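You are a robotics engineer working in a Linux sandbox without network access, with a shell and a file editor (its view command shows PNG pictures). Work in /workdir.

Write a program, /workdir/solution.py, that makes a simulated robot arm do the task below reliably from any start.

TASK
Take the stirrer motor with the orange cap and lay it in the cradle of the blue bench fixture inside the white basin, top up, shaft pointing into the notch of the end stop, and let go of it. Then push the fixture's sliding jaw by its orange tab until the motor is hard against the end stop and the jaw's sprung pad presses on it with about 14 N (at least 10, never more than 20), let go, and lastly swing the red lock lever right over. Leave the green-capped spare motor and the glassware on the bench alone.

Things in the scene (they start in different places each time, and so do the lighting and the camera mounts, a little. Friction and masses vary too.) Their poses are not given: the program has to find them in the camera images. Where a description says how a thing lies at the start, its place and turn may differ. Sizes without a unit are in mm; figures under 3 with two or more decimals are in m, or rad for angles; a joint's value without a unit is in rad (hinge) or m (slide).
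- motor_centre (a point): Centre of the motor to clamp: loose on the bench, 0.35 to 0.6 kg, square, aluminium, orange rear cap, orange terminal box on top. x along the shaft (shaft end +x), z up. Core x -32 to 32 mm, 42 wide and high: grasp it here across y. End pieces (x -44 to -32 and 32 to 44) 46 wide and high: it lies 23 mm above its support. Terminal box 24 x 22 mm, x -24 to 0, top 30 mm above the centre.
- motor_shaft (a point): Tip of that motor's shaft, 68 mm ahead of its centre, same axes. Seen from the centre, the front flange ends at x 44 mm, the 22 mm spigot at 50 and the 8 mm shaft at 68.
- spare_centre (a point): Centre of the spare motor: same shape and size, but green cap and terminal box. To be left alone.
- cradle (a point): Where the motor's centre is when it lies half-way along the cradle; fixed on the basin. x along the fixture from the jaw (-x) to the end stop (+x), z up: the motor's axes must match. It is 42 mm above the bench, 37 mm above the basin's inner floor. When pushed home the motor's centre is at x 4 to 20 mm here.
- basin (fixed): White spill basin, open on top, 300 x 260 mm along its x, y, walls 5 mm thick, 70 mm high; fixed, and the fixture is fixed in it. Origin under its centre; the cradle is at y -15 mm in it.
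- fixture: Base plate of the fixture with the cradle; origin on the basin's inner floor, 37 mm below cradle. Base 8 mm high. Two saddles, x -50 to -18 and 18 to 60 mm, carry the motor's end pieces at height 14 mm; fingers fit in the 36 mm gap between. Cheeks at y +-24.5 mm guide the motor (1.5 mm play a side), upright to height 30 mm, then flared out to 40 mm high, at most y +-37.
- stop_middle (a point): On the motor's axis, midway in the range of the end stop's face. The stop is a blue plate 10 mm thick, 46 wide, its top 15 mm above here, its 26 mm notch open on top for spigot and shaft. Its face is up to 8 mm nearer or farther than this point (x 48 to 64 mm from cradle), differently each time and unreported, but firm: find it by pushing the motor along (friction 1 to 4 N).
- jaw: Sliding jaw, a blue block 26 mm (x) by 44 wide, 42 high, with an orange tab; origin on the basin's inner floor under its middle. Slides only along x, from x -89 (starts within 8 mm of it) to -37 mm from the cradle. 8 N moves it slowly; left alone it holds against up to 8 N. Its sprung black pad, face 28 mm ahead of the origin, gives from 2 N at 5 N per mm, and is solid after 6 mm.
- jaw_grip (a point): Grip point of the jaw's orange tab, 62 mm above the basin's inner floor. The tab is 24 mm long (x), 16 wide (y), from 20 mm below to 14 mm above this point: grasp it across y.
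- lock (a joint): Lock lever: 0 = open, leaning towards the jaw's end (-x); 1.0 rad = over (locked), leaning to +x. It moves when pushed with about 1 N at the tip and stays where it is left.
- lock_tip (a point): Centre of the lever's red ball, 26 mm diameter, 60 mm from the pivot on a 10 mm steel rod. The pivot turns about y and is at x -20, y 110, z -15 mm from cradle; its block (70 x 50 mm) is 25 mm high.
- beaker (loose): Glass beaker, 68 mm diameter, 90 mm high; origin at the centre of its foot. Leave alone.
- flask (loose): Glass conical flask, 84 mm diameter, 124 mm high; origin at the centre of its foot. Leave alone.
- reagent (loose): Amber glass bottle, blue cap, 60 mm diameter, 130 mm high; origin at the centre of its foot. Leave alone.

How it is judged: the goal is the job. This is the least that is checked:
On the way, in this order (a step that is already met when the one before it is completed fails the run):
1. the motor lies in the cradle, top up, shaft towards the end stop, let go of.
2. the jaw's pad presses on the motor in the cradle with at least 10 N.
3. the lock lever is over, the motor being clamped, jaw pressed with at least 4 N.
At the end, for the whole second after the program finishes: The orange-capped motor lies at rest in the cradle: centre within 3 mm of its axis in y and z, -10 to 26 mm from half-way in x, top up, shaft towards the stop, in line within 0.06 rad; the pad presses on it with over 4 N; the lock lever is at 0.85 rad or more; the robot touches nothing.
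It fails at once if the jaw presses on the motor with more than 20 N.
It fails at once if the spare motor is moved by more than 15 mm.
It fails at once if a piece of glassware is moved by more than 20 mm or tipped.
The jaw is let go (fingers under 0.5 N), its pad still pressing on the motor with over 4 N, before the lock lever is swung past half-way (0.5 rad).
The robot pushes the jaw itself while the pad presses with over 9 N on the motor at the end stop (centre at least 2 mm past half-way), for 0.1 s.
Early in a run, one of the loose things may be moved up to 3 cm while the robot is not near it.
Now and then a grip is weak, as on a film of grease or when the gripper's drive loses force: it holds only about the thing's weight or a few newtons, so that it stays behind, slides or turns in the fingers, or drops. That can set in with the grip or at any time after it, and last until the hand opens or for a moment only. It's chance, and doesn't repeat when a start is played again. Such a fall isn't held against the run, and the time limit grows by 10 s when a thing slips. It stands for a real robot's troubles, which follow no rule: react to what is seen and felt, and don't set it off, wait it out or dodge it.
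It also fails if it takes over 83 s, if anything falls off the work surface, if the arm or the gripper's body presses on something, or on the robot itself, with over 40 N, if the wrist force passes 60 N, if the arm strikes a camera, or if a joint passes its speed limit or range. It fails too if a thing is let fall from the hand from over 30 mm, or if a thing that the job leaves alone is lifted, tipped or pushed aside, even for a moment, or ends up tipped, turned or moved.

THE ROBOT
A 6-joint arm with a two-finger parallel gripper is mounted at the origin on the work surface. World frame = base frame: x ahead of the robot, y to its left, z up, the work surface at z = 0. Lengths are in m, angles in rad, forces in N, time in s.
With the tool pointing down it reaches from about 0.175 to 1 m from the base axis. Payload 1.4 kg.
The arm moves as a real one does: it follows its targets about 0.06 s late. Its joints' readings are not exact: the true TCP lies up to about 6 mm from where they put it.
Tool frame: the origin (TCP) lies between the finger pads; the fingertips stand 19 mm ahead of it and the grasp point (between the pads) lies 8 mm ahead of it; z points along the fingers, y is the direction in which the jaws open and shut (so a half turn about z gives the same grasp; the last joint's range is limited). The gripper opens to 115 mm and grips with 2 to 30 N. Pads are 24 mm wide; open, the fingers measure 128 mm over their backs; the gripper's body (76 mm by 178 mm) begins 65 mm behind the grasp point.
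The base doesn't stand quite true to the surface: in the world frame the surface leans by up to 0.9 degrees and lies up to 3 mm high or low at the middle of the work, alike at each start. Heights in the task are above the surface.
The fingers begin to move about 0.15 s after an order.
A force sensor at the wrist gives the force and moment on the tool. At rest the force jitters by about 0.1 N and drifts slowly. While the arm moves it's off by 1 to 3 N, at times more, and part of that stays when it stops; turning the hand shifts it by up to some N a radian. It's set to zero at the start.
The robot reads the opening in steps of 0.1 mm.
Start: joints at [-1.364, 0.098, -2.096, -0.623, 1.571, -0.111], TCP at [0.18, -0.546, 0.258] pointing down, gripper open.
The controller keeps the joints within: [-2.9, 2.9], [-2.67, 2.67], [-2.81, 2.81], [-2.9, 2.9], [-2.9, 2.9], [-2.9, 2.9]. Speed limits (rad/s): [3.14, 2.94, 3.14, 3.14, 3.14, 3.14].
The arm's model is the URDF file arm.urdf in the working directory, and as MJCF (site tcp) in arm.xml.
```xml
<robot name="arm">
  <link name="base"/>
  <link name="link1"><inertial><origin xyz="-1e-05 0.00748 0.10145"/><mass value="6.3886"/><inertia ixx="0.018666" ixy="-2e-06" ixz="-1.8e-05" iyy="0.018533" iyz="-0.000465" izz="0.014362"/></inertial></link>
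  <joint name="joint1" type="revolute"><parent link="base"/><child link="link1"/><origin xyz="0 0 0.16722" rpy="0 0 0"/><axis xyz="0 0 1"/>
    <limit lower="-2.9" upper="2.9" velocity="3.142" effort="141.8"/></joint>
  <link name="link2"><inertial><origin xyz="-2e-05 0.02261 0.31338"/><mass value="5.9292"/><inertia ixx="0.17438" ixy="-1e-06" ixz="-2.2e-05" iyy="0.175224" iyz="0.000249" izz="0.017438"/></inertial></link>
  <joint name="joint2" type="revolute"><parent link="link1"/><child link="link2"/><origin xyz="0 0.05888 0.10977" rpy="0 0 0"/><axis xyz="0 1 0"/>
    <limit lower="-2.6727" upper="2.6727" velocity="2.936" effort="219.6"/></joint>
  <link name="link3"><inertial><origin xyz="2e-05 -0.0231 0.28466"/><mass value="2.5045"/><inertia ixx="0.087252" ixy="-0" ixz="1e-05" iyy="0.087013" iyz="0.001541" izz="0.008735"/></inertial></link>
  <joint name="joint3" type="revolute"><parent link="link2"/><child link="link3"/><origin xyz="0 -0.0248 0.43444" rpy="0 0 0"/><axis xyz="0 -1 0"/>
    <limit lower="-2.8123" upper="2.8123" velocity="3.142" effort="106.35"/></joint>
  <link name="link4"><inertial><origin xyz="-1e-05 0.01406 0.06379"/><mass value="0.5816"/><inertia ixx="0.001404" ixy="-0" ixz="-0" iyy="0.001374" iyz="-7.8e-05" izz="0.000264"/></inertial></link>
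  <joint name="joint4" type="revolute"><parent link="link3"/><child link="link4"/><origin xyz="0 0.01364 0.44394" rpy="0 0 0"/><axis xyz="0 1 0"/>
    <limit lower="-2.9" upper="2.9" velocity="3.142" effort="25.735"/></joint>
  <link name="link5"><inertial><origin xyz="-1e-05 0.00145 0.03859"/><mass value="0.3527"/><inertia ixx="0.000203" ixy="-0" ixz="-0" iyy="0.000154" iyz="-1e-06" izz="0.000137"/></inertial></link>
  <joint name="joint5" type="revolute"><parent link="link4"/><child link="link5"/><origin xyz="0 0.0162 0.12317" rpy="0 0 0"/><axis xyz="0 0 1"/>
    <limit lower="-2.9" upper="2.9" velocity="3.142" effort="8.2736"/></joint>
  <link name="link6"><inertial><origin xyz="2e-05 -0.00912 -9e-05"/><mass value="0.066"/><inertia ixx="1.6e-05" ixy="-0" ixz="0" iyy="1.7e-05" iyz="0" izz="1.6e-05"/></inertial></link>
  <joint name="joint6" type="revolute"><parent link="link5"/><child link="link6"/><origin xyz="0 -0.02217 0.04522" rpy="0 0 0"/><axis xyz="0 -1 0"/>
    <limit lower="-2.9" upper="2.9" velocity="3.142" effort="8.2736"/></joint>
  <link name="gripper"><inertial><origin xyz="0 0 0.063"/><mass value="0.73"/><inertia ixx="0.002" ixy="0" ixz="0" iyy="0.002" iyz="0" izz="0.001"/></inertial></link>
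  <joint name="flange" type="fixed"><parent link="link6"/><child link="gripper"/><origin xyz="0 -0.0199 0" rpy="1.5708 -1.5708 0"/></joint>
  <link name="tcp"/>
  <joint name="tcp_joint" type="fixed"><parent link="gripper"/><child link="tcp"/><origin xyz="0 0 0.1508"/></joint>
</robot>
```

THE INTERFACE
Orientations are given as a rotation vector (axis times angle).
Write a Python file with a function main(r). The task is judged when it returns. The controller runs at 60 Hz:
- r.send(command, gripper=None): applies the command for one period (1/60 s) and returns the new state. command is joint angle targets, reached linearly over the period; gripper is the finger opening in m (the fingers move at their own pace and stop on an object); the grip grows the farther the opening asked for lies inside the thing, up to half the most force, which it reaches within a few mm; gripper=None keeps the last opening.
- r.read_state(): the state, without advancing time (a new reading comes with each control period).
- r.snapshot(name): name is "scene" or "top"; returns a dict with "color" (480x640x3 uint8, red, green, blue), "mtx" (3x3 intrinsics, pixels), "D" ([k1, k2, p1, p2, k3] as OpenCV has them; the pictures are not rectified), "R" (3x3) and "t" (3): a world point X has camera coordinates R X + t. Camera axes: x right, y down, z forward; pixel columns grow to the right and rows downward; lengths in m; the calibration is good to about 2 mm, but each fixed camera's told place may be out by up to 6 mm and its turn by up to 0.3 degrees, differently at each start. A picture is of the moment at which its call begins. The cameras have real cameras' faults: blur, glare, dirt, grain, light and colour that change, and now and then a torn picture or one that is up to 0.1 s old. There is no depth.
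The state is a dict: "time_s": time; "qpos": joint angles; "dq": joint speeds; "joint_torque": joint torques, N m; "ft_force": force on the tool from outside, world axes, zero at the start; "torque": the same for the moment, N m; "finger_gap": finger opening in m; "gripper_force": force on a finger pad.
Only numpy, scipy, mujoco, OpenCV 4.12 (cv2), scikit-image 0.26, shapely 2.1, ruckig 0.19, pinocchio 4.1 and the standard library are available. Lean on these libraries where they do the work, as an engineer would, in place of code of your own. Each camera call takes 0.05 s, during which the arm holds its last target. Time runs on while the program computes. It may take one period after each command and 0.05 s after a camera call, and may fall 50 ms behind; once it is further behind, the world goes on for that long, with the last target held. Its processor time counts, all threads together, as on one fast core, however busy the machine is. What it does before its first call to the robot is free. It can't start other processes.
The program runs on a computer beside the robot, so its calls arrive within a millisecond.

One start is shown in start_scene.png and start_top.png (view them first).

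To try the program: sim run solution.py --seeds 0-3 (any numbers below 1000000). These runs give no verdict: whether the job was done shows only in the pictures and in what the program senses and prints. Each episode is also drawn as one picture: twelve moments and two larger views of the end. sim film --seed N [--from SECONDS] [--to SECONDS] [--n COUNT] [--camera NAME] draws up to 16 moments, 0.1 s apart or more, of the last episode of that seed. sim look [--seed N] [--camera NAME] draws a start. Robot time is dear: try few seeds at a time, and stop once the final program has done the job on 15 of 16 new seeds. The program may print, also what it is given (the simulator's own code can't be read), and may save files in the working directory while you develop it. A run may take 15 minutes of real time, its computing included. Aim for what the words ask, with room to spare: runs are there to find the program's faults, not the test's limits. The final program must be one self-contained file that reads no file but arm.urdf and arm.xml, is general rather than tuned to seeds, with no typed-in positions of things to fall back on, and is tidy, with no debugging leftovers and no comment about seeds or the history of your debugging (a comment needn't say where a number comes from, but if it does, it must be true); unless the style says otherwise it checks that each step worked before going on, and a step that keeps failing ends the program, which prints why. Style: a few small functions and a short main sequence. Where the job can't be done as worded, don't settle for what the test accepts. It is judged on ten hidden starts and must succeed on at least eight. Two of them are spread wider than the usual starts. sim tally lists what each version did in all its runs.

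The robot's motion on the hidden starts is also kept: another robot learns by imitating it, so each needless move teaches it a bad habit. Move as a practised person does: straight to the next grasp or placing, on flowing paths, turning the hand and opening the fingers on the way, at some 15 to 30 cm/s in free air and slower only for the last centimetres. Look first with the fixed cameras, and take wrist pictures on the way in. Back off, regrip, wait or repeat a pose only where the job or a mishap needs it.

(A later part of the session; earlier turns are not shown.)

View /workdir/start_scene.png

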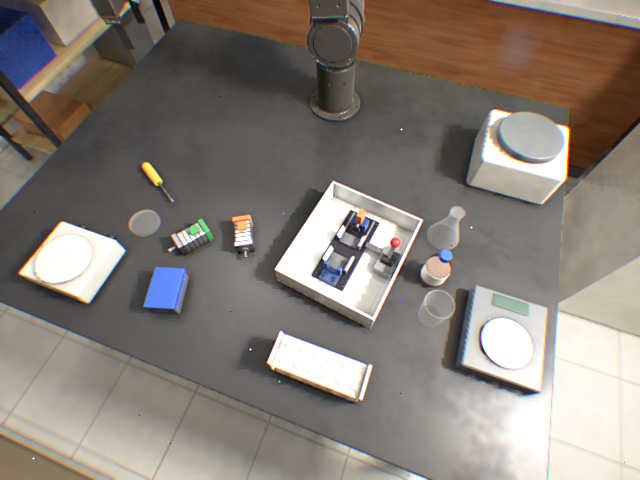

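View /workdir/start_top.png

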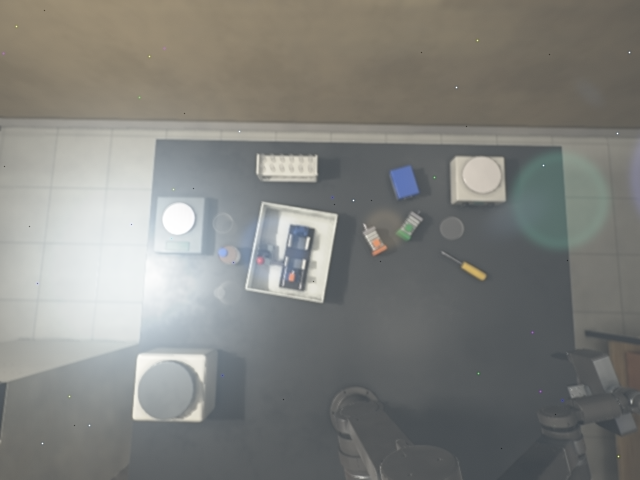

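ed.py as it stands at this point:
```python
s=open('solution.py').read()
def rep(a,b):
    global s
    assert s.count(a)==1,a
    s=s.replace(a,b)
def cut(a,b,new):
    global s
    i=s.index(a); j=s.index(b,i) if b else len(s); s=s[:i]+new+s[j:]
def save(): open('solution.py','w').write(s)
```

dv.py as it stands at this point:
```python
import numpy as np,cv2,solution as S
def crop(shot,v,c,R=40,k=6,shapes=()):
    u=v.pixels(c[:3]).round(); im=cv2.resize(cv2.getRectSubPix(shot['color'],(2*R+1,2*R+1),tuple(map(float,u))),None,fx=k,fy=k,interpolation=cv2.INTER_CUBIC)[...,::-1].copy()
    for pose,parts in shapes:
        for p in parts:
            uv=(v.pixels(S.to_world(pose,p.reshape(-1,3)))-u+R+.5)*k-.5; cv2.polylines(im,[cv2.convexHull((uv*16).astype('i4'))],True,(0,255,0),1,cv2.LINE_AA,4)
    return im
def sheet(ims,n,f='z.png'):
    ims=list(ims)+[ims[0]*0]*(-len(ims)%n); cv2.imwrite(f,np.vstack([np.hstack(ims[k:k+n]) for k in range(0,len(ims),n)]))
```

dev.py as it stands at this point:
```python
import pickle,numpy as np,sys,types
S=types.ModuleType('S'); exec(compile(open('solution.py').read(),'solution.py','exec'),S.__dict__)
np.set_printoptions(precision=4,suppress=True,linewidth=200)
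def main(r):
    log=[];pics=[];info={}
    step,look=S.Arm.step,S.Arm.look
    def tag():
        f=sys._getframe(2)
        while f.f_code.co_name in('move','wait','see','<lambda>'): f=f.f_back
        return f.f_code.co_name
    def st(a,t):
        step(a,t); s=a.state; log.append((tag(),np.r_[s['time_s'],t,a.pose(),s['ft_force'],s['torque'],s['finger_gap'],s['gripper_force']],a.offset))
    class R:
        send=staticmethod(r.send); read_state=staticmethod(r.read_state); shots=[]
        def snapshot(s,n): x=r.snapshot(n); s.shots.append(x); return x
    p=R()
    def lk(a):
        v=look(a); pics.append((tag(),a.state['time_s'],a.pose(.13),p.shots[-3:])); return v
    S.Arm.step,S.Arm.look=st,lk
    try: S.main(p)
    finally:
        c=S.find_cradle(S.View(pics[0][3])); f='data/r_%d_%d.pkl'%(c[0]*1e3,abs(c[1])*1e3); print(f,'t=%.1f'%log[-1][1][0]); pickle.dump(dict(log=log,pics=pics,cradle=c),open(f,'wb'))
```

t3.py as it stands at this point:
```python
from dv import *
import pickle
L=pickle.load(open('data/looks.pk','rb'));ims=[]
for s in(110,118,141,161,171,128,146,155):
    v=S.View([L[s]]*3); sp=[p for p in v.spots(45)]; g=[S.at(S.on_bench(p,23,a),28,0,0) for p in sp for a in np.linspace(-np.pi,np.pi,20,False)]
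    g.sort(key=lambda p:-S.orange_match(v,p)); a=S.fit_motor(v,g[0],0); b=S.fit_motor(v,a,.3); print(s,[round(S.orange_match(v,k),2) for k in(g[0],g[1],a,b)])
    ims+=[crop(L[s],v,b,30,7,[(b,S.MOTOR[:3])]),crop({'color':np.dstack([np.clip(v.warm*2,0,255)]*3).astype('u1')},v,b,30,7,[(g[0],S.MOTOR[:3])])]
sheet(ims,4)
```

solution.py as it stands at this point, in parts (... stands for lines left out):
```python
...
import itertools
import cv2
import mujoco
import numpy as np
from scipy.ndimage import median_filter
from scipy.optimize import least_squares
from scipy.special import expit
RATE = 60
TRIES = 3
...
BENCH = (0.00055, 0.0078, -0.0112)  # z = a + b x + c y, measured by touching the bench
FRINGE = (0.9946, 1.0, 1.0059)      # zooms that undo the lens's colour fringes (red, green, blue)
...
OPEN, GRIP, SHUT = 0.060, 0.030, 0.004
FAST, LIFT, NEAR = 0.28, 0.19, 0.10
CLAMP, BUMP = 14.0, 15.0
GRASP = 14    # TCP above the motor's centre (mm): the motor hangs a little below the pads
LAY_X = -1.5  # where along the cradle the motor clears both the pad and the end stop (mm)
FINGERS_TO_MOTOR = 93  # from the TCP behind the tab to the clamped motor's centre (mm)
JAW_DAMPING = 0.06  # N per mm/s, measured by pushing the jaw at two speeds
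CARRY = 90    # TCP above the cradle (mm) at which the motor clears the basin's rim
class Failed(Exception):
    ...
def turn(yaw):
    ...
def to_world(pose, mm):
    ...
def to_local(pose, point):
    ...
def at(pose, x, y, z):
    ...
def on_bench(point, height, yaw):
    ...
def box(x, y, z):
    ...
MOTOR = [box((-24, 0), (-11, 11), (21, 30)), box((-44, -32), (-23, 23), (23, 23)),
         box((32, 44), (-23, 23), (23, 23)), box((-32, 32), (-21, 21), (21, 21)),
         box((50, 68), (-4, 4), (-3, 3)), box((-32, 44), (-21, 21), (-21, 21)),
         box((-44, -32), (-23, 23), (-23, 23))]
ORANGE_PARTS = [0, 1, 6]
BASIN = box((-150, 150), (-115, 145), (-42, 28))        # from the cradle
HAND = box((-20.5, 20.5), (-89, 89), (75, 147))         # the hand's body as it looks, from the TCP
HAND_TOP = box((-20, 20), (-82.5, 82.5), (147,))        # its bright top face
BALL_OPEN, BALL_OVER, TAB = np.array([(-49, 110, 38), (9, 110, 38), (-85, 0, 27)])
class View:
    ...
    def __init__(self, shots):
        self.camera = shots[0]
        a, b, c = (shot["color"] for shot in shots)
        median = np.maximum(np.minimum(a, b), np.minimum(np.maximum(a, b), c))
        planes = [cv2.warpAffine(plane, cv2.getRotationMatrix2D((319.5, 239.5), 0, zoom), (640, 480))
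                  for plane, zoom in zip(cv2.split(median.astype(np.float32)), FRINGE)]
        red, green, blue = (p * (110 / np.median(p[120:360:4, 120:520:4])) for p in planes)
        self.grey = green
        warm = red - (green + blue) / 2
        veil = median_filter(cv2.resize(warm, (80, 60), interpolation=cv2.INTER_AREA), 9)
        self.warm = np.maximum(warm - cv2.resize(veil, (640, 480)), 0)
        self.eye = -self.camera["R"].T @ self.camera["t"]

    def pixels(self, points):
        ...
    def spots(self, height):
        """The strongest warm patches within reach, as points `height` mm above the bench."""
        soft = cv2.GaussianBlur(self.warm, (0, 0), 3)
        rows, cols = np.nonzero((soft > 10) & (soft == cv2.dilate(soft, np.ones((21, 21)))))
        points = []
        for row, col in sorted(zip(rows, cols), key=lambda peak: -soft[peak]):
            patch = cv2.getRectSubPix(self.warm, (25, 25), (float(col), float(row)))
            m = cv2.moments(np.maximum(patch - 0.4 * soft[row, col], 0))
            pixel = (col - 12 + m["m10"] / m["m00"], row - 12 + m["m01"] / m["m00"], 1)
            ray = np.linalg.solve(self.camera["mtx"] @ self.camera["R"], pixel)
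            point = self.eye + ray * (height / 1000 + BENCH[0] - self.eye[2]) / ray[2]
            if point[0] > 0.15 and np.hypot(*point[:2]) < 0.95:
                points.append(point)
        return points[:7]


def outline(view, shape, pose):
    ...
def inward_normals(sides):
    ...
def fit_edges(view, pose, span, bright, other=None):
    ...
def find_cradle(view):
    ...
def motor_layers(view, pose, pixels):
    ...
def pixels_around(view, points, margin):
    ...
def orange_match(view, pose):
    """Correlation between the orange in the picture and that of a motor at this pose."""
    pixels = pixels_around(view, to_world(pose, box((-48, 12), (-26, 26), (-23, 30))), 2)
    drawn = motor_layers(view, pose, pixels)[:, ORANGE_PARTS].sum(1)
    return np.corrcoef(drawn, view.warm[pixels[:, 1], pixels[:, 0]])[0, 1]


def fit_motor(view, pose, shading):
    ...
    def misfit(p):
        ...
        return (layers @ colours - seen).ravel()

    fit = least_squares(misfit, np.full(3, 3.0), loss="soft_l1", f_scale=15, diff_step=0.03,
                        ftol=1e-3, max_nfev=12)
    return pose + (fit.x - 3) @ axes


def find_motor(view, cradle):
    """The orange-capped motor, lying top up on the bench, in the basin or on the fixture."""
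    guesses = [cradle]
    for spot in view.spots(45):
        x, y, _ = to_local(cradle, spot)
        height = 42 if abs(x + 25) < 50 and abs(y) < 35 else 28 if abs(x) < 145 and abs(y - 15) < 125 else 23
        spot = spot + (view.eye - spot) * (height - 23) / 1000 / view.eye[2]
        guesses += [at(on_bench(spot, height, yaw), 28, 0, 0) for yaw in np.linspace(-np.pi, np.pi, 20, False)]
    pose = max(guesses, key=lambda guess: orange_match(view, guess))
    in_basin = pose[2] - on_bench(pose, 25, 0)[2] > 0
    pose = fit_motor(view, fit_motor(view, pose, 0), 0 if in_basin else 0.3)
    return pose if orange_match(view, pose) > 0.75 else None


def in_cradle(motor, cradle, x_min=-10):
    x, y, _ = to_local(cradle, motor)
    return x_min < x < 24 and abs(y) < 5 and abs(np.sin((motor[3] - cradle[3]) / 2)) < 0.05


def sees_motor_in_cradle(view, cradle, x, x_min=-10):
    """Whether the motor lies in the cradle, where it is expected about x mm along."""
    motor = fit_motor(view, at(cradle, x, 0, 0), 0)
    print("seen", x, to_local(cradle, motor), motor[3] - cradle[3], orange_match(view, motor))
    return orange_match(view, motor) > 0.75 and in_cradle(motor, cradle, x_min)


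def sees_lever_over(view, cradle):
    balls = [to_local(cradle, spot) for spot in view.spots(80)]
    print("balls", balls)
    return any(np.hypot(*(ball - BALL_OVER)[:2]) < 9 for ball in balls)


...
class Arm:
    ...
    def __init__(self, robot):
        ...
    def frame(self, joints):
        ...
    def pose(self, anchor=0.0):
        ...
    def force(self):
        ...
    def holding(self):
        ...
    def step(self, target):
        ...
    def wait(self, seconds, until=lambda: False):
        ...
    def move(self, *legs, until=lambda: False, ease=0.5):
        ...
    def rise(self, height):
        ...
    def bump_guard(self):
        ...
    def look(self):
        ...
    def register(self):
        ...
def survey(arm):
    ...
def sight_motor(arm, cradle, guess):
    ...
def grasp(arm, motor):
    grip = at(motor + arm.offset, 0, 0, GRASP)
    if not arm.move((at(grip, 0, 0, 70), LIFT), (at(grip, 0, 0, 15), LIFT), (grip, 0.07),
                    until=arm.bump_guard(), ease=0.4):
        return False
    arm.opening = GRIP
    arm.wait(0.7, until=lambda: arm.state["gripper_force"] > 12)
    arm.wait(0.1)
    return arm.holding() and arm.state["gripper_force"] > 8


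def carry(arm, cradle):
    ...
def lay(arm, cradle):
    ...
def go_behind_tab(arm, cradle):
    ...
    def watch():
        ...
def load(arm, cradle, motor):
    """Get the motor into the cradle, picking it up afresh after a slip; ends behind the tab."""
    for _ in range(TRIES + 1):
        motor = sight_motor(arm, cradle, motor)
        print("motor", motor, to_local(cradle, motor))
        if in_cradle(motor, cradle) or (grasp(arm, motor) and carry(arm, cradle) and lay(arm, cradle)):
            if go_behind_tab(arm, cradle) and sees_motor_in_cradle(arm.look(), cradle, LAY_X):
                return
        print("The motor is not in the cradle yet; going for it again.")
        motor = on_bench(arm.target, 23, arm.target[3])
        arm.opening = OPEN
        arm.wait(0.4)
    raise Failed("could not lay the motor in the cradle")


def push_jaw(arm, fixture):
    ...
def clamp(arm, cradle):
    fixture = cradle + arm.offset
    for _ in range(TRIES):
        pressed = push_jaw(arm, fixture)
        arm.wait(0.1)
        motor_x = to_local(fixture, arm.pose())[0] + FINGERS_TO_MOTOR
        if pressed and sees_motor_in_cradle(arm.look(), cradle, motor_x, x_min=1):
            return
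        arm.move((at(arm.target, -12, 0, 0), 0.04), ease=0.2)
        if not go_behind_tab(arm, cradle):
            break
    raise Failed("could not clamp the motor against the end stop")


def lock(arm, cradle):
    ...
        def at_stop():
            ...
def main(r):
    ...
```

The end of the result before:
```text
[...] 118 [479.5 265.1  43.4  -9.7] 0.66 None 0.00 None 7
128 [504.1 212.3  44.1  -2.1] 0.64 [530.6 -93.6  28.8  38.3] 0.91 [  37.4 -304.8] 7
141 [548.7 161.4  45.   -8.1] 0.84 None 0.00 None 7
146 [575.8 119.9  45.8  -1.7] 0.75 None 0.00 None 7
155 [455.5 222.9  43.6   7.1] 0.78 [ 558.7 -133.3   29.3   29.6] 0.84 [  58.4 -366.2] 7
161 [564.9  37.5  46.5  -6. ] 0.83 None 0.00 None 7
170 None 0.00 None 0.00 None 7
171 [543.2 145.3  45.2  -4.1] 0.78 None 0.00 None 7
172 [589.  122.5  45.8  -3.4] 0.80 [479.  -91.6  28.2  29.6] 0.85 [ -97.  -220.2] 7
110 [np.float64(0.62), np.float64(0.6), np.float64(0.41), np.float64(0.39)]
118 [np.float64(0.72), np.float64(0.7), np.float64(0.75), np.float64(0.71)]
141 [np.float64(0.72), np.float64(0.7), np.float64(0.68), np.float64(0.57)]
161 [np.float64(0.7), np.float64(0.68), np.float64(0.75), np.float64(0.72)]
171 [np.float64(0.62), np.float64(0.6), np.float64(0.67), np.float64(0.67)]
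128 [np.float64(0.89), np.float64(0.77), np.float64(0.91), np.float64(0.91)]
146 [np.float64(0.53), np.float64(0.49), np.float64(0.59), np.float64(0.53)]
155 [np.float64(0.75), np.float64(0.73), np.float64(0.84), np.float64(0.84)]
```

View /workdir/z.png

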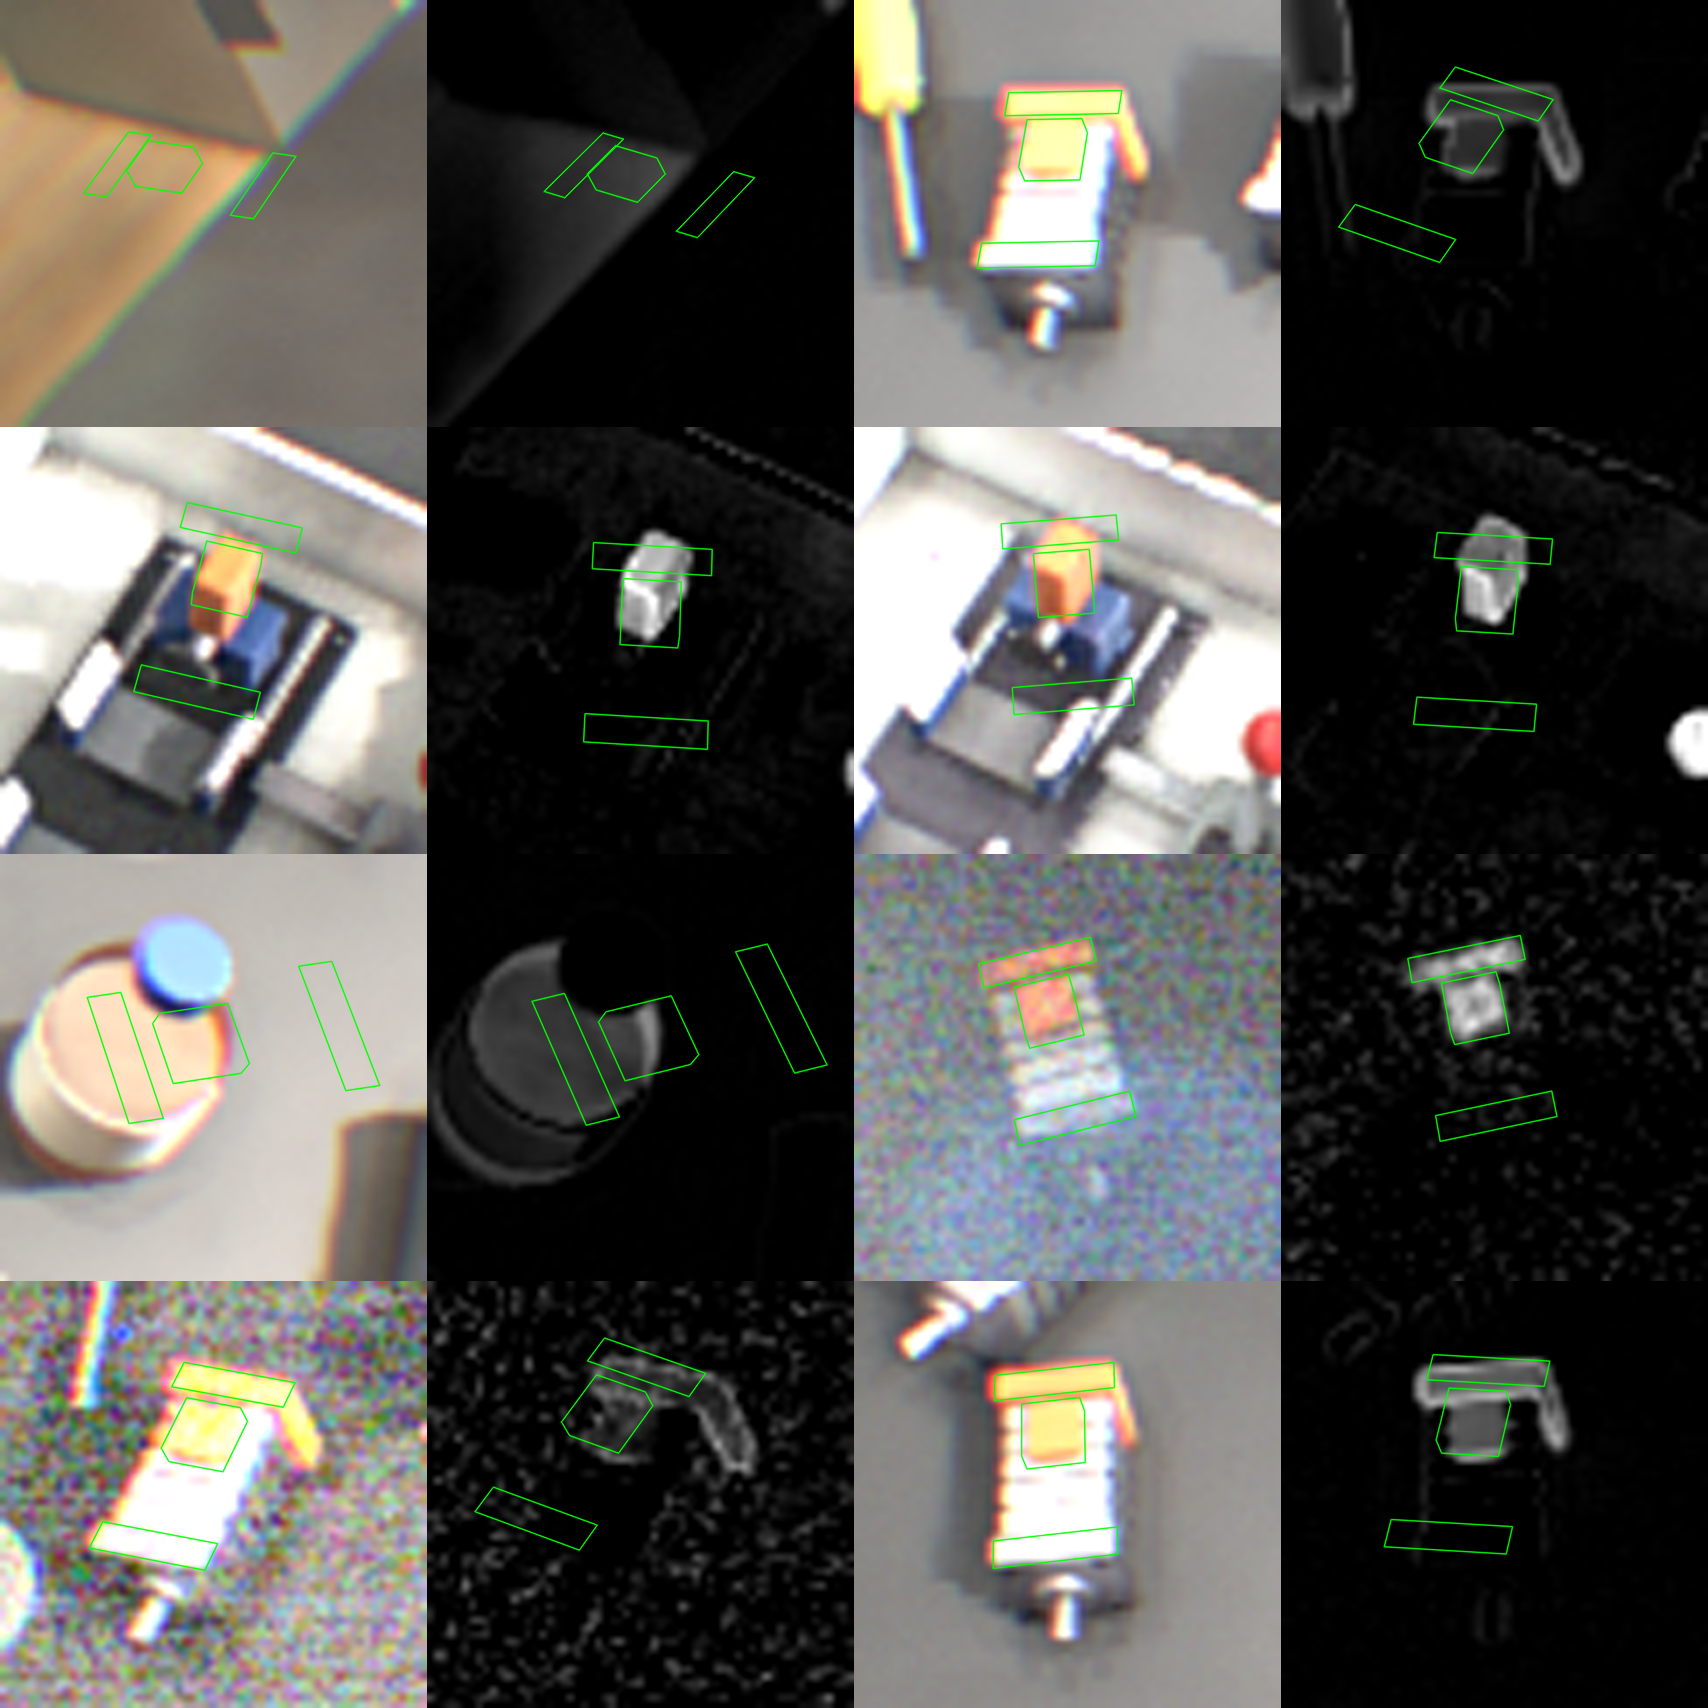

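```bash
cd /workdir; python - <<'E'
from ed import *
cut("        planes = [","        veil =",'''        red, green, blue = (
            cv2.warpAffine(plane, cv2.getRotationMatrix2D((319.5, 239.5), 0, zoom), (640, 480))
            for plane, zoom in zip(cv2.split(median.astype(np.float32)), FRINGE))
        self.grey = green
        warm = red - np.minimum(green, blue)
''')
rep("np.maximum(warm - cv2.resize(veil, (640, 480)), 0)","cv2.GaussianBlur(warm, (0, 0), 0.6) - cv2.resize(veil, (640, 480))")
rep("(-23, 30))), 2)","(-23, 30))), 4)")
rep("(soft > 10)","(soft > 15)")
cut("def find_motor","def in_cradle",'''def guess_motor(view, cradle, spot):
    """The motor pose that best explains a warm spot, on the bench, in the basin or on the fixture."""
    x, y, _ = to_local(cradle, spot)
    height = 42 if abs(x + 25) < 50 and abs(y) < 35 else 28 if abs(x) < 145 and abs(y - 15) < 125 else 23
    spot = spot + (view.eye - spot) * (height - 23) / 1000 / view.eye[2]
    poses = [at(on_bench(spot, height, yaw), 28, 0, 0) for yaw in np.linspace(-np.pi, np.pi, 20, False)]
    return max(poses, key=lambda pose: orange_match(view, pose))


def find_motor(view, cradle):
    """The orange-capped motor, lying top up, or None."""
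    known = [to_world(cradle, part) for part in (TAB, BALL_OPEN)]
    guesses = [cradle] + [guess_motor(view, cradle, spot) for spot in view.spots(45)
                          if np.linalg.norm(view.pixels(np.array(known)) - view.pixels(spot), axis=1).min() > 7]
    guesses.sort(key=lambda pose: -orange_match(view, pose))
    motor = max((fit_motor(view, pose, 0) for pose in guesses[:2]), key=lambda pose: orange_match(view, pose))
    if motor[2] < on_bench(motor, 26, 0)[2]:  # against the plain bench, brightness helps too
        motor = fit_motor(view, motor, 0.4)
    return motor if orange_match(view, motor) > MATCH else None


''')
rep("orange_match(view, motor) > 0.75 and","orange_match(view, motor) > MATCH and")
rep("TRIES = 3\n","TRIES = 3\nMATCH = 0.7  # least correlation at which an orange patch counts as the motor\n")
save()
E
cat > t4.py <<'E'
from dv import *
import pickle,glob
from multiprocessing import Pool
L=pickle.load(open('data/looks.pk','rb'))
def job(s):
    v=S.View([L[s]]*3); c=S.find_cradle(v)
    if c is None: return s,None,[S.np.round(p,3).tolist() for p in v.spots(76)]
    out=[]
    for sp in v.spots(45):
        g=S.guess_motor(v,c,sp); a=S.fit_motor(v,g,0); out.append((round(float(S.orange_match(v,a)),2),round(float(S.orange_match(v,g)),2),S.to_local(c,sp)[:2].round().tolist()))
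    m=S.find_motor(v,c); out.sort(reverse=True)
    return s,None if m is None else round(float(S.orange_match(v,m)),2),out[:3]
R=Pool(4).map(job,range(100,180))
for r in R:
    if r[1] is None or r[1]<.9 or r[2][1][0]>.72: print(r)
print(sorted([k[0] for r in R if r[1] for k in r[2][1:] if abs(k[2][0]+100)>40 or abs(k[2][1]-50)>90])[-10:])
for f in sorted(glob.glob('data/r_*')):
    e=pickle.load(open(f,'rb')); c=S.find_cradle(S.View(e['pics'][0][3])); o=[]
    for t,tm,p,sh in e['pics']:
        v=S.View(sh); m=S.find_motor(v,c); o.append((t[:3],None if m is None else round(float(S.orange_match(v,m)),2)))
    print(f,(c-e['cradle'])[:2].round(4),o,[S.to_local(c,b)[:2].round(1).tolist() for b in v.spots(80) if abs(S.to_local(c,b)[1]-110)<20])
E
OMP_NUM_THREADS=1 python t4.py
```

```text
(110, 0.81, [(0.83, 0.77, [19.0, -272.0]), (0.63, 0.58, [-85.0, -556.0]), (0.57, 0.56, [-61.0, -545.0])])
(114, 0.97, [(0.98, 0.91, [-212.0, -282.0]), (0.73, 0.7, [-98.0, -4.0]), (0.66, 0.64, [47.0, 263.0])])
(116, 0.97, [(0.97, 0.91, [-65.0, -299.0]), (0.73, 0.64, [-102.0, -2.0]), (0.69, 0.67, [-135.0, -582.0])])
(118, 0.89, [(0.91, 0.84, [72.0, -506.0]), (0.61, 0.58, [67.0, -614.0]), (0.55, 0.52, [87.0, -592.0])])
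(127, 0.98, [(0.98, 0.95, [-85.0, -297.0]), (0.73, 0.7, [-97.0, -2.0]), (0.68, 0.68, [106.0, 320.0])])
(130, 0.97, [(0.97, 0.91, [-218.0, -227.0]), (0.75, 0.76, [-181.0, 312.0]), (0.66, 0.77, [-97.0, -10.0])])
(137, 0.96, [(0.96, 0.89, [-132.0, -230.0]), (0.75, 0.68, [-99.0, -4.0]), (0.69, 0.7, [-56.0, 262.0])])
(146, 0.77, [(0.79, 0.75, [-14.0, -383.0]), (0.47, 0.37, [-120.0, -499.0]), (0.44, 0.47, [-64.0, 102.0])])
(161, 0.96, [(0.97, 0.89, [16.0, -285.0]), (0.76, 0.75, [-99.0, -7.0]), (0.68, 0.68, [-67.0, -412.0])])
(170, 0.84, [(0.86, 0.78, [-228.0, -342.0]), (0.62, 0.52, [-160.0, -544.0]), (0.59, 0.52, [-132.0, -528.0])])
(171, 0.88, [(0.89, 0.82, [122.0, -227.0]), (0.69, 0.62, [-94.0, -6.0]), (0.62, 0.59, [-12.0, 294.0])])
[0.7, 0.7, 0.7, 0.7, 0.7, 0.7, 0.7, 0.7, 0.71, 0.75]
data/r_487_127.pkl [ 0.0001 -0.0001] [('sur', 0.97), ('reg', 0.97), ('reg', None), ('loa', 0.94), ('cla', None), ('loc', None)] [[9.6, 111.0]]
data/r_492_208.pkl [0.0002 0.0001] [('sur', 0.97), ('reg', 0.97), ('reg', None), ('loa', 0.9), ('cla', 0.86), ('loc', 0.86)] [[8.3, 110.2]]
data/r_525_50.pkl [-0.0003 -0.0001] [('sur', 0.98), ('reg', 0.98), ('reg', None), ('loa', 0.95), ('cla', 0.84), ('loc', None)] [[8.7, 110.2]]
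data/r_529_104.pkl [ 0.     -0.0001] [('sur', 0.96), ('reg', 0.97), ('reg', None), ('loa', 0.96), ('cla', 0.88), ('loc', None)] [[6.5, 111.6]]
data/r_533_170.pkl [ 0.     -0.0003] [('mai', 0.97), ('pic', 0.97), ('lay', None), ('mai', 0.95), ('loc', 0.89)] [[7.5, 110.5]]
data/r_544_142.pkl [0.0001 0.0002] [('sur', 0.97), ('reg', 0.96), ('reg', None), ('loa', 0.94), ('cla', 0.89), ('loc', 0.91)] [[7.1, 111.1]]
data/r_550_14.pkl [-0. -0.] [('mai', 0.94), ('pic', 0.94), ('lay', None), ('mai', 0.91), ('loc', 0.7)] [[7.5, 110.8]]
data/r_550_199.pkl [0.0002 0.0001] [('sur', 0.96), ('reg', 0.96), ('reg', 0.7), ('loa', 0.94), ('cla', 0.92), ('loc', None)] [[5.0, 112.3]]
data/r_603_128.pkl [ 0. -0.] [('sur', 0.97), ('reg', 0.97), ('reg', None), ('loa', 0.86), ('cla', None), ('loc', None)] [[7.2, 110.2]]
data/r_603_146.pkl [-0.     -0.0002] [('sur', 0.98), ('reg', 0.98), ('reg', None), ('loa', 0.97), ('cla', 0.9), ('loc', 0.9)] [[7.3, 110.2]]
```

```bash
cd /workdir; python - <<'E'
from ed import *
cut("def in_cradle","def sees_lever_over",'''def in_cradle(motor, cradle):
    x, y, _ = to_local(cradle, motor)
    return -11 < x < 24 and abs(y) < 5 and np.cos(motor[3] - cradle[3]) > np.cos(0.1)


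def sees_motor_laid(view, cradle):
    motor = fit_motor(view, at(cradle, LAY_X, 0, 0), 0)
    print("seen", to_local(cradle, motor), motor[3] - cradle[3], orange_match(view, motor))
    return orange_match(view, motor) > MATCH and in_cradle(motor, cradle)


''')
rep("MATCH = 0.7 ","MATCH = 0.65 ")
rep("sees_motor_in_cradle(arm.look(), cradle, LAY_X)","sees_motor_laid(arm.look(), cradle)")
rep('''        arm.wait(0.1)
        motor_x''','''        arm.wait(0.25)
        motor_x''')
rep("if pressed and sees_motor_in_cradle(arm.look(), cradle, motor_x, x_min=1):","if pressed and 0 < motor_x < 24:  # where a motor against the end stop can be")
save()
E
sim run dev.py --seeds 110,118,128,146,170,171 2>&1 | grep -v drawn
```

```text
seed 110: ran (18.37 s, 0.42 s of it while the program computed)
  peaks (forces smoothed over 0.04 s; joint_speed as a share of its limit): {'wrist_N': 25.81, 'joint_speed': 0.28}
  printed:
    register [-1.6  -8.75] 0.5990421
    motor [ 0.5831 -0.0472  0.0285  0.3671] [  47.8577 -262.7361  -15.897 ]
    register [-2.   -4.75] 0.55237705
    lay [-0.3619  0.3313 14.6523] [-1.2904  0.0433  7.7255]
    seen [-0.4779 -0.7229  0.    ] -0.0419856700998479 0.7778814896073643
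    clamp -107.19374696395799 -77.48770136413657 7.906284790354023 [-21.9343  -0.627   12.2405]
    lock [-14.0899 109.8743  49.7632]
    balls [array([-4.9391,  1.9114, 36.1546]), array([  9.919 , 107.8851,  36.1546]), array([ -69.2239, -535.3741,   36.1546]), array([ -42.4582, -522.7747,   36.1546]), array([-350.1702, -896.1365,   36.1546]), array([  -5.0121, -904.5255,   36.1546]), array([ -64.6618, -892.2903,   36.1546])]
    Done: the motor is clamped and the lever is over.
    data/r_537_215.pkl t=16.8
seed 118: ran (18.58 s, 0.4 s of it while the program computed)
  peaks (forces smoothed over 0.04 s; joint_speed as a share of its limit): {'wrist_N': 25.9, 'joint_speed': 0.28}
  printed:
    register [ 1.4  -3.25] 0.57794964
    motor [ 0.5023 -0.2279  0.0299  0.4673] [  83.3522 -485.2615  -13.5034]
    register [3.8  0.55] 0.49193916
    lay [-0.9788  0.2874 14.8144] [-2.2419 -0.5415  7.1045]
    seen [-3.7521 -0.6143  0.    ] 0.01996506069793054 0.6873234067573103
    clamp -106.44343947126715 -79.9476689309084 7.666650148667448 [-21.7455   0.7266   8.5246]
    lock [-12.505  109.7832  49.589 ]
    balls [array([-15.2223,   2.7507,  37.1201]), array([ 11.0115, 107.4568,  37.1201]), array([ 101.614 , -560.652 ,   37.1201]), array([  83.2733, -581.4154,   37.1201]), array([  95.4597, -941.0895,   37.1201]), array([ 162.9243, -944.1028,   37.1201]), array([-178.1006, -973.0591,   37.1201])]
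    Done: the motor is clamped and the lever is over.
    data/r_476_263.pkl t=17.0
seed 128: ran (5.82 s, 0.23 s of it while the program computed)
  peaks (forces smoothed over 0.04 s; joint_speed as a share of its limit): {'wrist_N': 0.88, 'joint_speed': 0.2}
  printed:
    register [ 1.15 -9.8 ] 0.28214595
    register [ 1.05 -9.1 ] 0.32709375
    register [  0.95 -10.4 ] 0.3031229
    Stopped: cannot see the hand and the motor lying top up
    data/r_490_204.pkl t=4.3
seed 146: ran (15.92 s, 0.82 s of it while the program computed)
  peaks (forces smoothed over 0.04 s; joint_speed as a share of its limit): {'wrist_N': 6.53, 'joint_speed': 0.23}
  printed:
    register [ -4.95 -10.75] 0.49326763
    motor [ 0.5972 -0.2553  0.0309  0.1353] [  17.7341 -375.3474  -15.1158]
    register [-2.75 -8.2 ] 0.44008324
    lay [-0.9638 -1.3088 14.2291] [-1.4018 -0.3329  7.9041]
    seen [-2.4748  0.3532  0.    ] 0.05957156038500282 0.6154015821556165
    The motor is not in the cradle yet; going for it again.
    register [ 0.55 -6.95] 0.554958
    register [ 0.2  -6.55] 0.5755571
    register [-0.05 -6.2 ] 0.5395195
    Stopped: cannot see the hand and the motor lying top up
    data/r_605_120.pkl t=14.2
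seed 170: ran (18.02 s, 0.42 s of it while the program computed)
  peaks (forces smoothed over 0.04 s; joint_speed as a share of its limit): {'wrist_N': 26.19, 'joint_speed': 0.26}
  printed:
    register [-0.75 -1.6 ] 0.5225934
    motor [ 0.3938 -0.179   0.0283 -0.2926] [-205.3089 -366.1678  -16.0273]
    register [ 3.15 -0.15] 0.50985616
    lay [-0.4956 -0.8603 14.5577] [-1.4787  0.3891  7.3865]
    seen [-0.7773 -0.1462  0.    ] 0.0181863190943978 0.6819220722745261
    clamp -108.00713468954362 -82.58891882202416 7.712887722159176 [-21.8343  -0.5305  12.1975]
    lock [-13.8516 110.0423  49.7317]
    balls [array([  9.7654, 107.4002,  36.2651]), array([-32.7877,  -2.1629,  36.2651]), array([-167.5377, -910.1371,   36.2651]), array([-499.9026, -834.4962,   36.2651]), array([-108.3579, -513.2437,   36.2651]), array([ -350.847 , -1028.2699,    36.2651]), array([-218.4151, -888.7985,   36.2651])]
    Done: the motor is clamped and the lever is over.
    data/r_529_218.pkl t=16.5
seed 171: ran (18.27 s, 0.36 s of it while the program computed)
  peaks (forces smoothed over 0.04 s; joint_speed as a share of its limit): {'wrist_N': 25.83, 'joint_speed': 0.24}
  printed:
    register [ 0.65 -4.95] 0.5652562
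    motor [ 0.6681 -0.0916  0.0296  0.2206] [ 151.657  -220.3384  -15.5491]
    register [ 1.05 -3.8 ] 0.5517197
    lay [-0.4375  0.2544 14.5747] [-1.7403  0.0241  7.6249]
    seen [-1.6263  0.396   0.    ] 0.003948796853240552 0.8736454625670019
    clamp -110.35054376051221 -83.70873222041828 7.709761609682523 [-21.7335   0.3549  10.4492]
    lock [-14.5869 109.9099  49.7011]
    balls [array([-13.5298,   6.2733,  35.3598]), array([  8.422 , 110.592 ,  35.3598]), array([ -32.9519, -478.0213,   35.3598]), array([-276.1273, -865.6035,   35.3598]), array([   1.283 , -832.9112,   35.3598]), array([  5.6181, 292.3919,  35.3598]), array([  65.2146, -937.3053,   35.3598])]
    Done: the motor is clamped and the lever is over.
    data/r_538_142.pkl t=16.8
6 run
```

```bash
cd /workdir; cat > t5.py <<'E'
from dv import *
import pickle
ims=[]
for f,idx in(('r_490_204',(1,2)),('r_605_120',(1,2,3,4)),('r_476_263',(3,)),('r_529_218',(3,))):
    e=pickle.load(open(f'data/{f}.pkl','rb'));c=e['cradle']
    for i in idx:
        t,tm,p,sh=e['pics'][i]; v=S.View(sh); h,s=S.fit_edges(v,p,(.02,.02,0),S.HAND_TOP,S.HAND)
        med={'color':np.median([x['color'] for x in sh],0).astype('u1')}
        if i<3: ims.append(crop(med,v,p+[0,0,.03,0],70,3.4,[(h,[S.HAND_TOP])])[:470,:470])
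        else:
            m=S.fit_motor(v,S.at(c,-1.5,0,0),0)
            ims.append(crop(med,v,c,34,7,[(m,S.MOTOR[:3])])[:470,:470]); ims.append(crop({'color':np.dstack([np.clip(v.warm*2,0,255)]*3).astype('u1')},v,c,34,7)[:470,:470])
sheet(ims,4)
E
python t5.py
```

View /workdir/z.png

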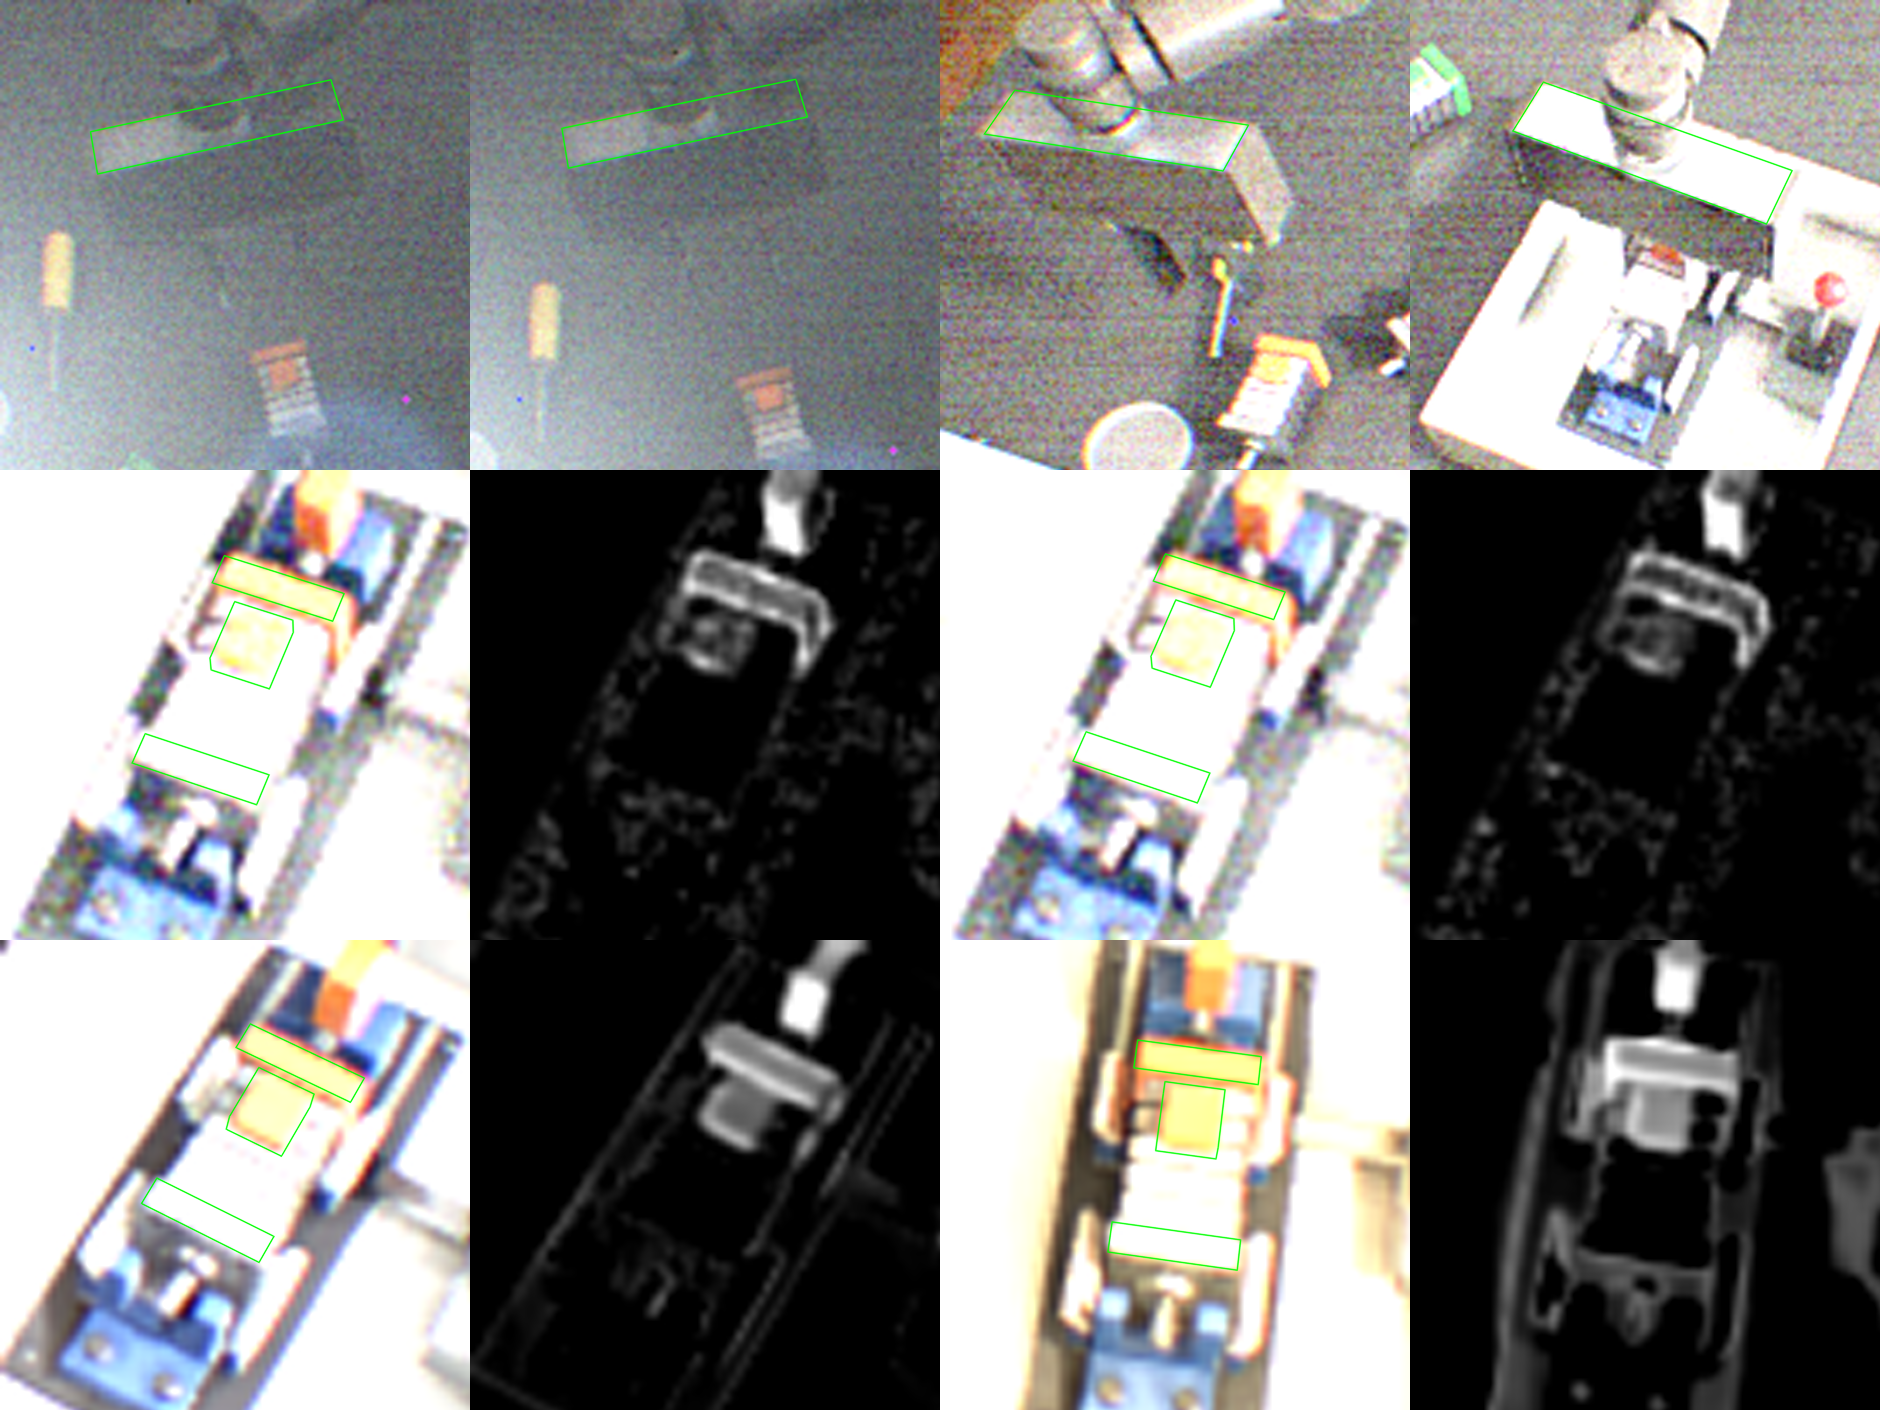

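```bash
cd /workdir; cat > t6.py <<'E'
from dv import *
import pickle,glob
np.set_printoptions(precision=2,suppress=True,linewidth=200)
L=pickle.load(open('data/looks.pk','rb'))
lay=[];emp=[];true=[];false=[];nohand=[];hand=[]
for f in sorted(glob.glob('data/r_*')):
    e=pickle.load(open(f,'rb')); c=e['cradle']
    v0=S.View(e['pics'][0][3])
    for t,tm,p,sh in e['pics']:
        v=S.View(sh)
        if t in('load','survey'): (lay if t=='load' else emp).append((v,S.fit_motor(v,S.at(c,-1.5,0,0),0)))
        if t=='register':
            hand.append(S.fit_edges(v,p,(.02,.02,0),S.HAND_TOP,S.HAND)[1]); nohand.append(S.fit_edges(v0,p,(.02,.02,0),S.HAND_TOP,S.HAND)[1])
print('hand',np.sort(hand)[:8],'absent',np.percentile(nohand,[10,50,90,100]))
for s in(110,114,116,118,127,128,130,137,146,155,161,170,171,172):
    v=S.View([L[s]]*3); c=S.find_cradle(v); m=S.find_motor(v,c); true.append((v,m))
    for sp in v.spots(45):
        a=S.fit_motor(v,S.guess_motor(v,c,sp),0)
        if np.linalg.norm((a-m)[:2])>.05 and np.hypot(*(S.to_local(c,sp)[:2]-(-98,-4)))>20: false.append((v,a))
def om(v,pose,f,x0,mg):
    px=S.pixels_around(v,S.to_world(pose,S.box((x0,12),(-26,26),(-23,30))),mg)
    return np.corrcoef(S.motor_layers(v,pose,px)[:,S.ORANGE_PARTS].sum(1),f(v.warm[px[:,1],px[:,0]]))[0,1]
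for nm,f in(('id',lambda w:w),('pos',lambda w:np.maximum(w,0)),('tanh80',lambda w:np.tanh(np.maximum(w,0)/80)),('clip70',lambda w:np.clip(w,0,70)),('clip10_80',lambda w:np.clip(w,10,80))):
  for x0,mg in((-48,4),(-44,3),(-44,2)):
    r=[np.sort([om(v,p,f,x0,mg) for v,p in X]) for X in(lay,emp,true,false)]
    print(nm,x0,mg,'laid',r[0][:3],'empty',r[1][-2:],'true',r[2][:3],'false',r[3][-3:])
E
OMP_NUM_THREADS=1 python t6.py
```

```text
hand [0.28 0.3  0.33 0.4  0.43 0.44 0.46 0.48] absent [0.06 0.24 0.31 0.35]
id -48 4 laid [0.62 0.68 0.69] empty [0.11 0.19] true [0.77 0.81 0.84] false [0.69 0.69 0.75]
id -44 3 laid [0.69 0.73 0.8 ] empty [0.14 0.22] true [0.78 0.81 0.85] false [0.67 0.7  0.76]
id -44 2 laid [0.7  0.74 0.84] empty [0.16 0.26] true [0.78 0.81 0.85] false [0.67 0.7  0.76]
pos -48 4 laid [0.62 0.7  0.73] empty [0.1  0.17] true [0.81 0.84 0.88] false [0.75 0.76 0.79]
pos -44 3 laid [0.7  0.77 0.82] empty [0.19 0.24] true [0.8  0.83 0.88] false [0.73 0.75 0.78]
pos -44 2 laid [0.71 0.77 0.85] empty [0.2  0.29] true [0.8  0.82 0.87] false [0.72 0.74 0.77]
tanh80 -48 4 laid [0.68 0.72 0.78] empty [0.11 0.18] true [0.81 0.86 0.9 ] false [0.74 0.74 0.78]
tanh80 -44 3 laid [0.73 0.75 0.84] empty [0.19 0.24] true [0.8  0.86 0.89] false [0.73 0.73 0.77]
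tanh80 -44 2 laid [0.74 0.77 0.87] empty [0.2  0.29] true [0.8  0.85 0.89] false [0.72 0.72 0.76]
clip70 -48 4 laid [0.69 0.74 0.81] empty [0.1  0.17] true [0.82 0.87 0.88] false [0.75 0.76 0.79]
clip70 -44 3 laid [0.73 0.77 0.86] empty [0.19 0.24] true [0.82 0.86 0.88] false [0.73 0.75 0.78]
clip70 -44 2 laid [0.74 0.78 0.88] empty [0.2  0.29] true [0.81 0.86 0.87] false [0.72 0.74 0.77]
clip10_80 -48 4 laid [0.66 0.77 0.79] empty [0.04  nan] true [0.83 0.85 0.91] false [0.76 0.78 0.81]
clip10_80 -44 3 laid [0.7  0.8  0.85] empty [0.12  nan] true [0.82 0.85 0.9 ] false [0.74 0.77 0.8 ]
clip10_80 -44 2 laid [0.71 0.8  0.87] empty [0.17  nan] true [0.82 0.84 0.9 ] false [0.73 0.76 0.79]
numpy/lib/_function_base_impl.py:3065: RuntimeWarning: invalid value encountered in divide
  c /= stddev[:, None]
numpy/lib/_function_base_impl.py:3066: RuntimeWarning: invalid value encountered in divide
  c /= stddev[None, :]
```

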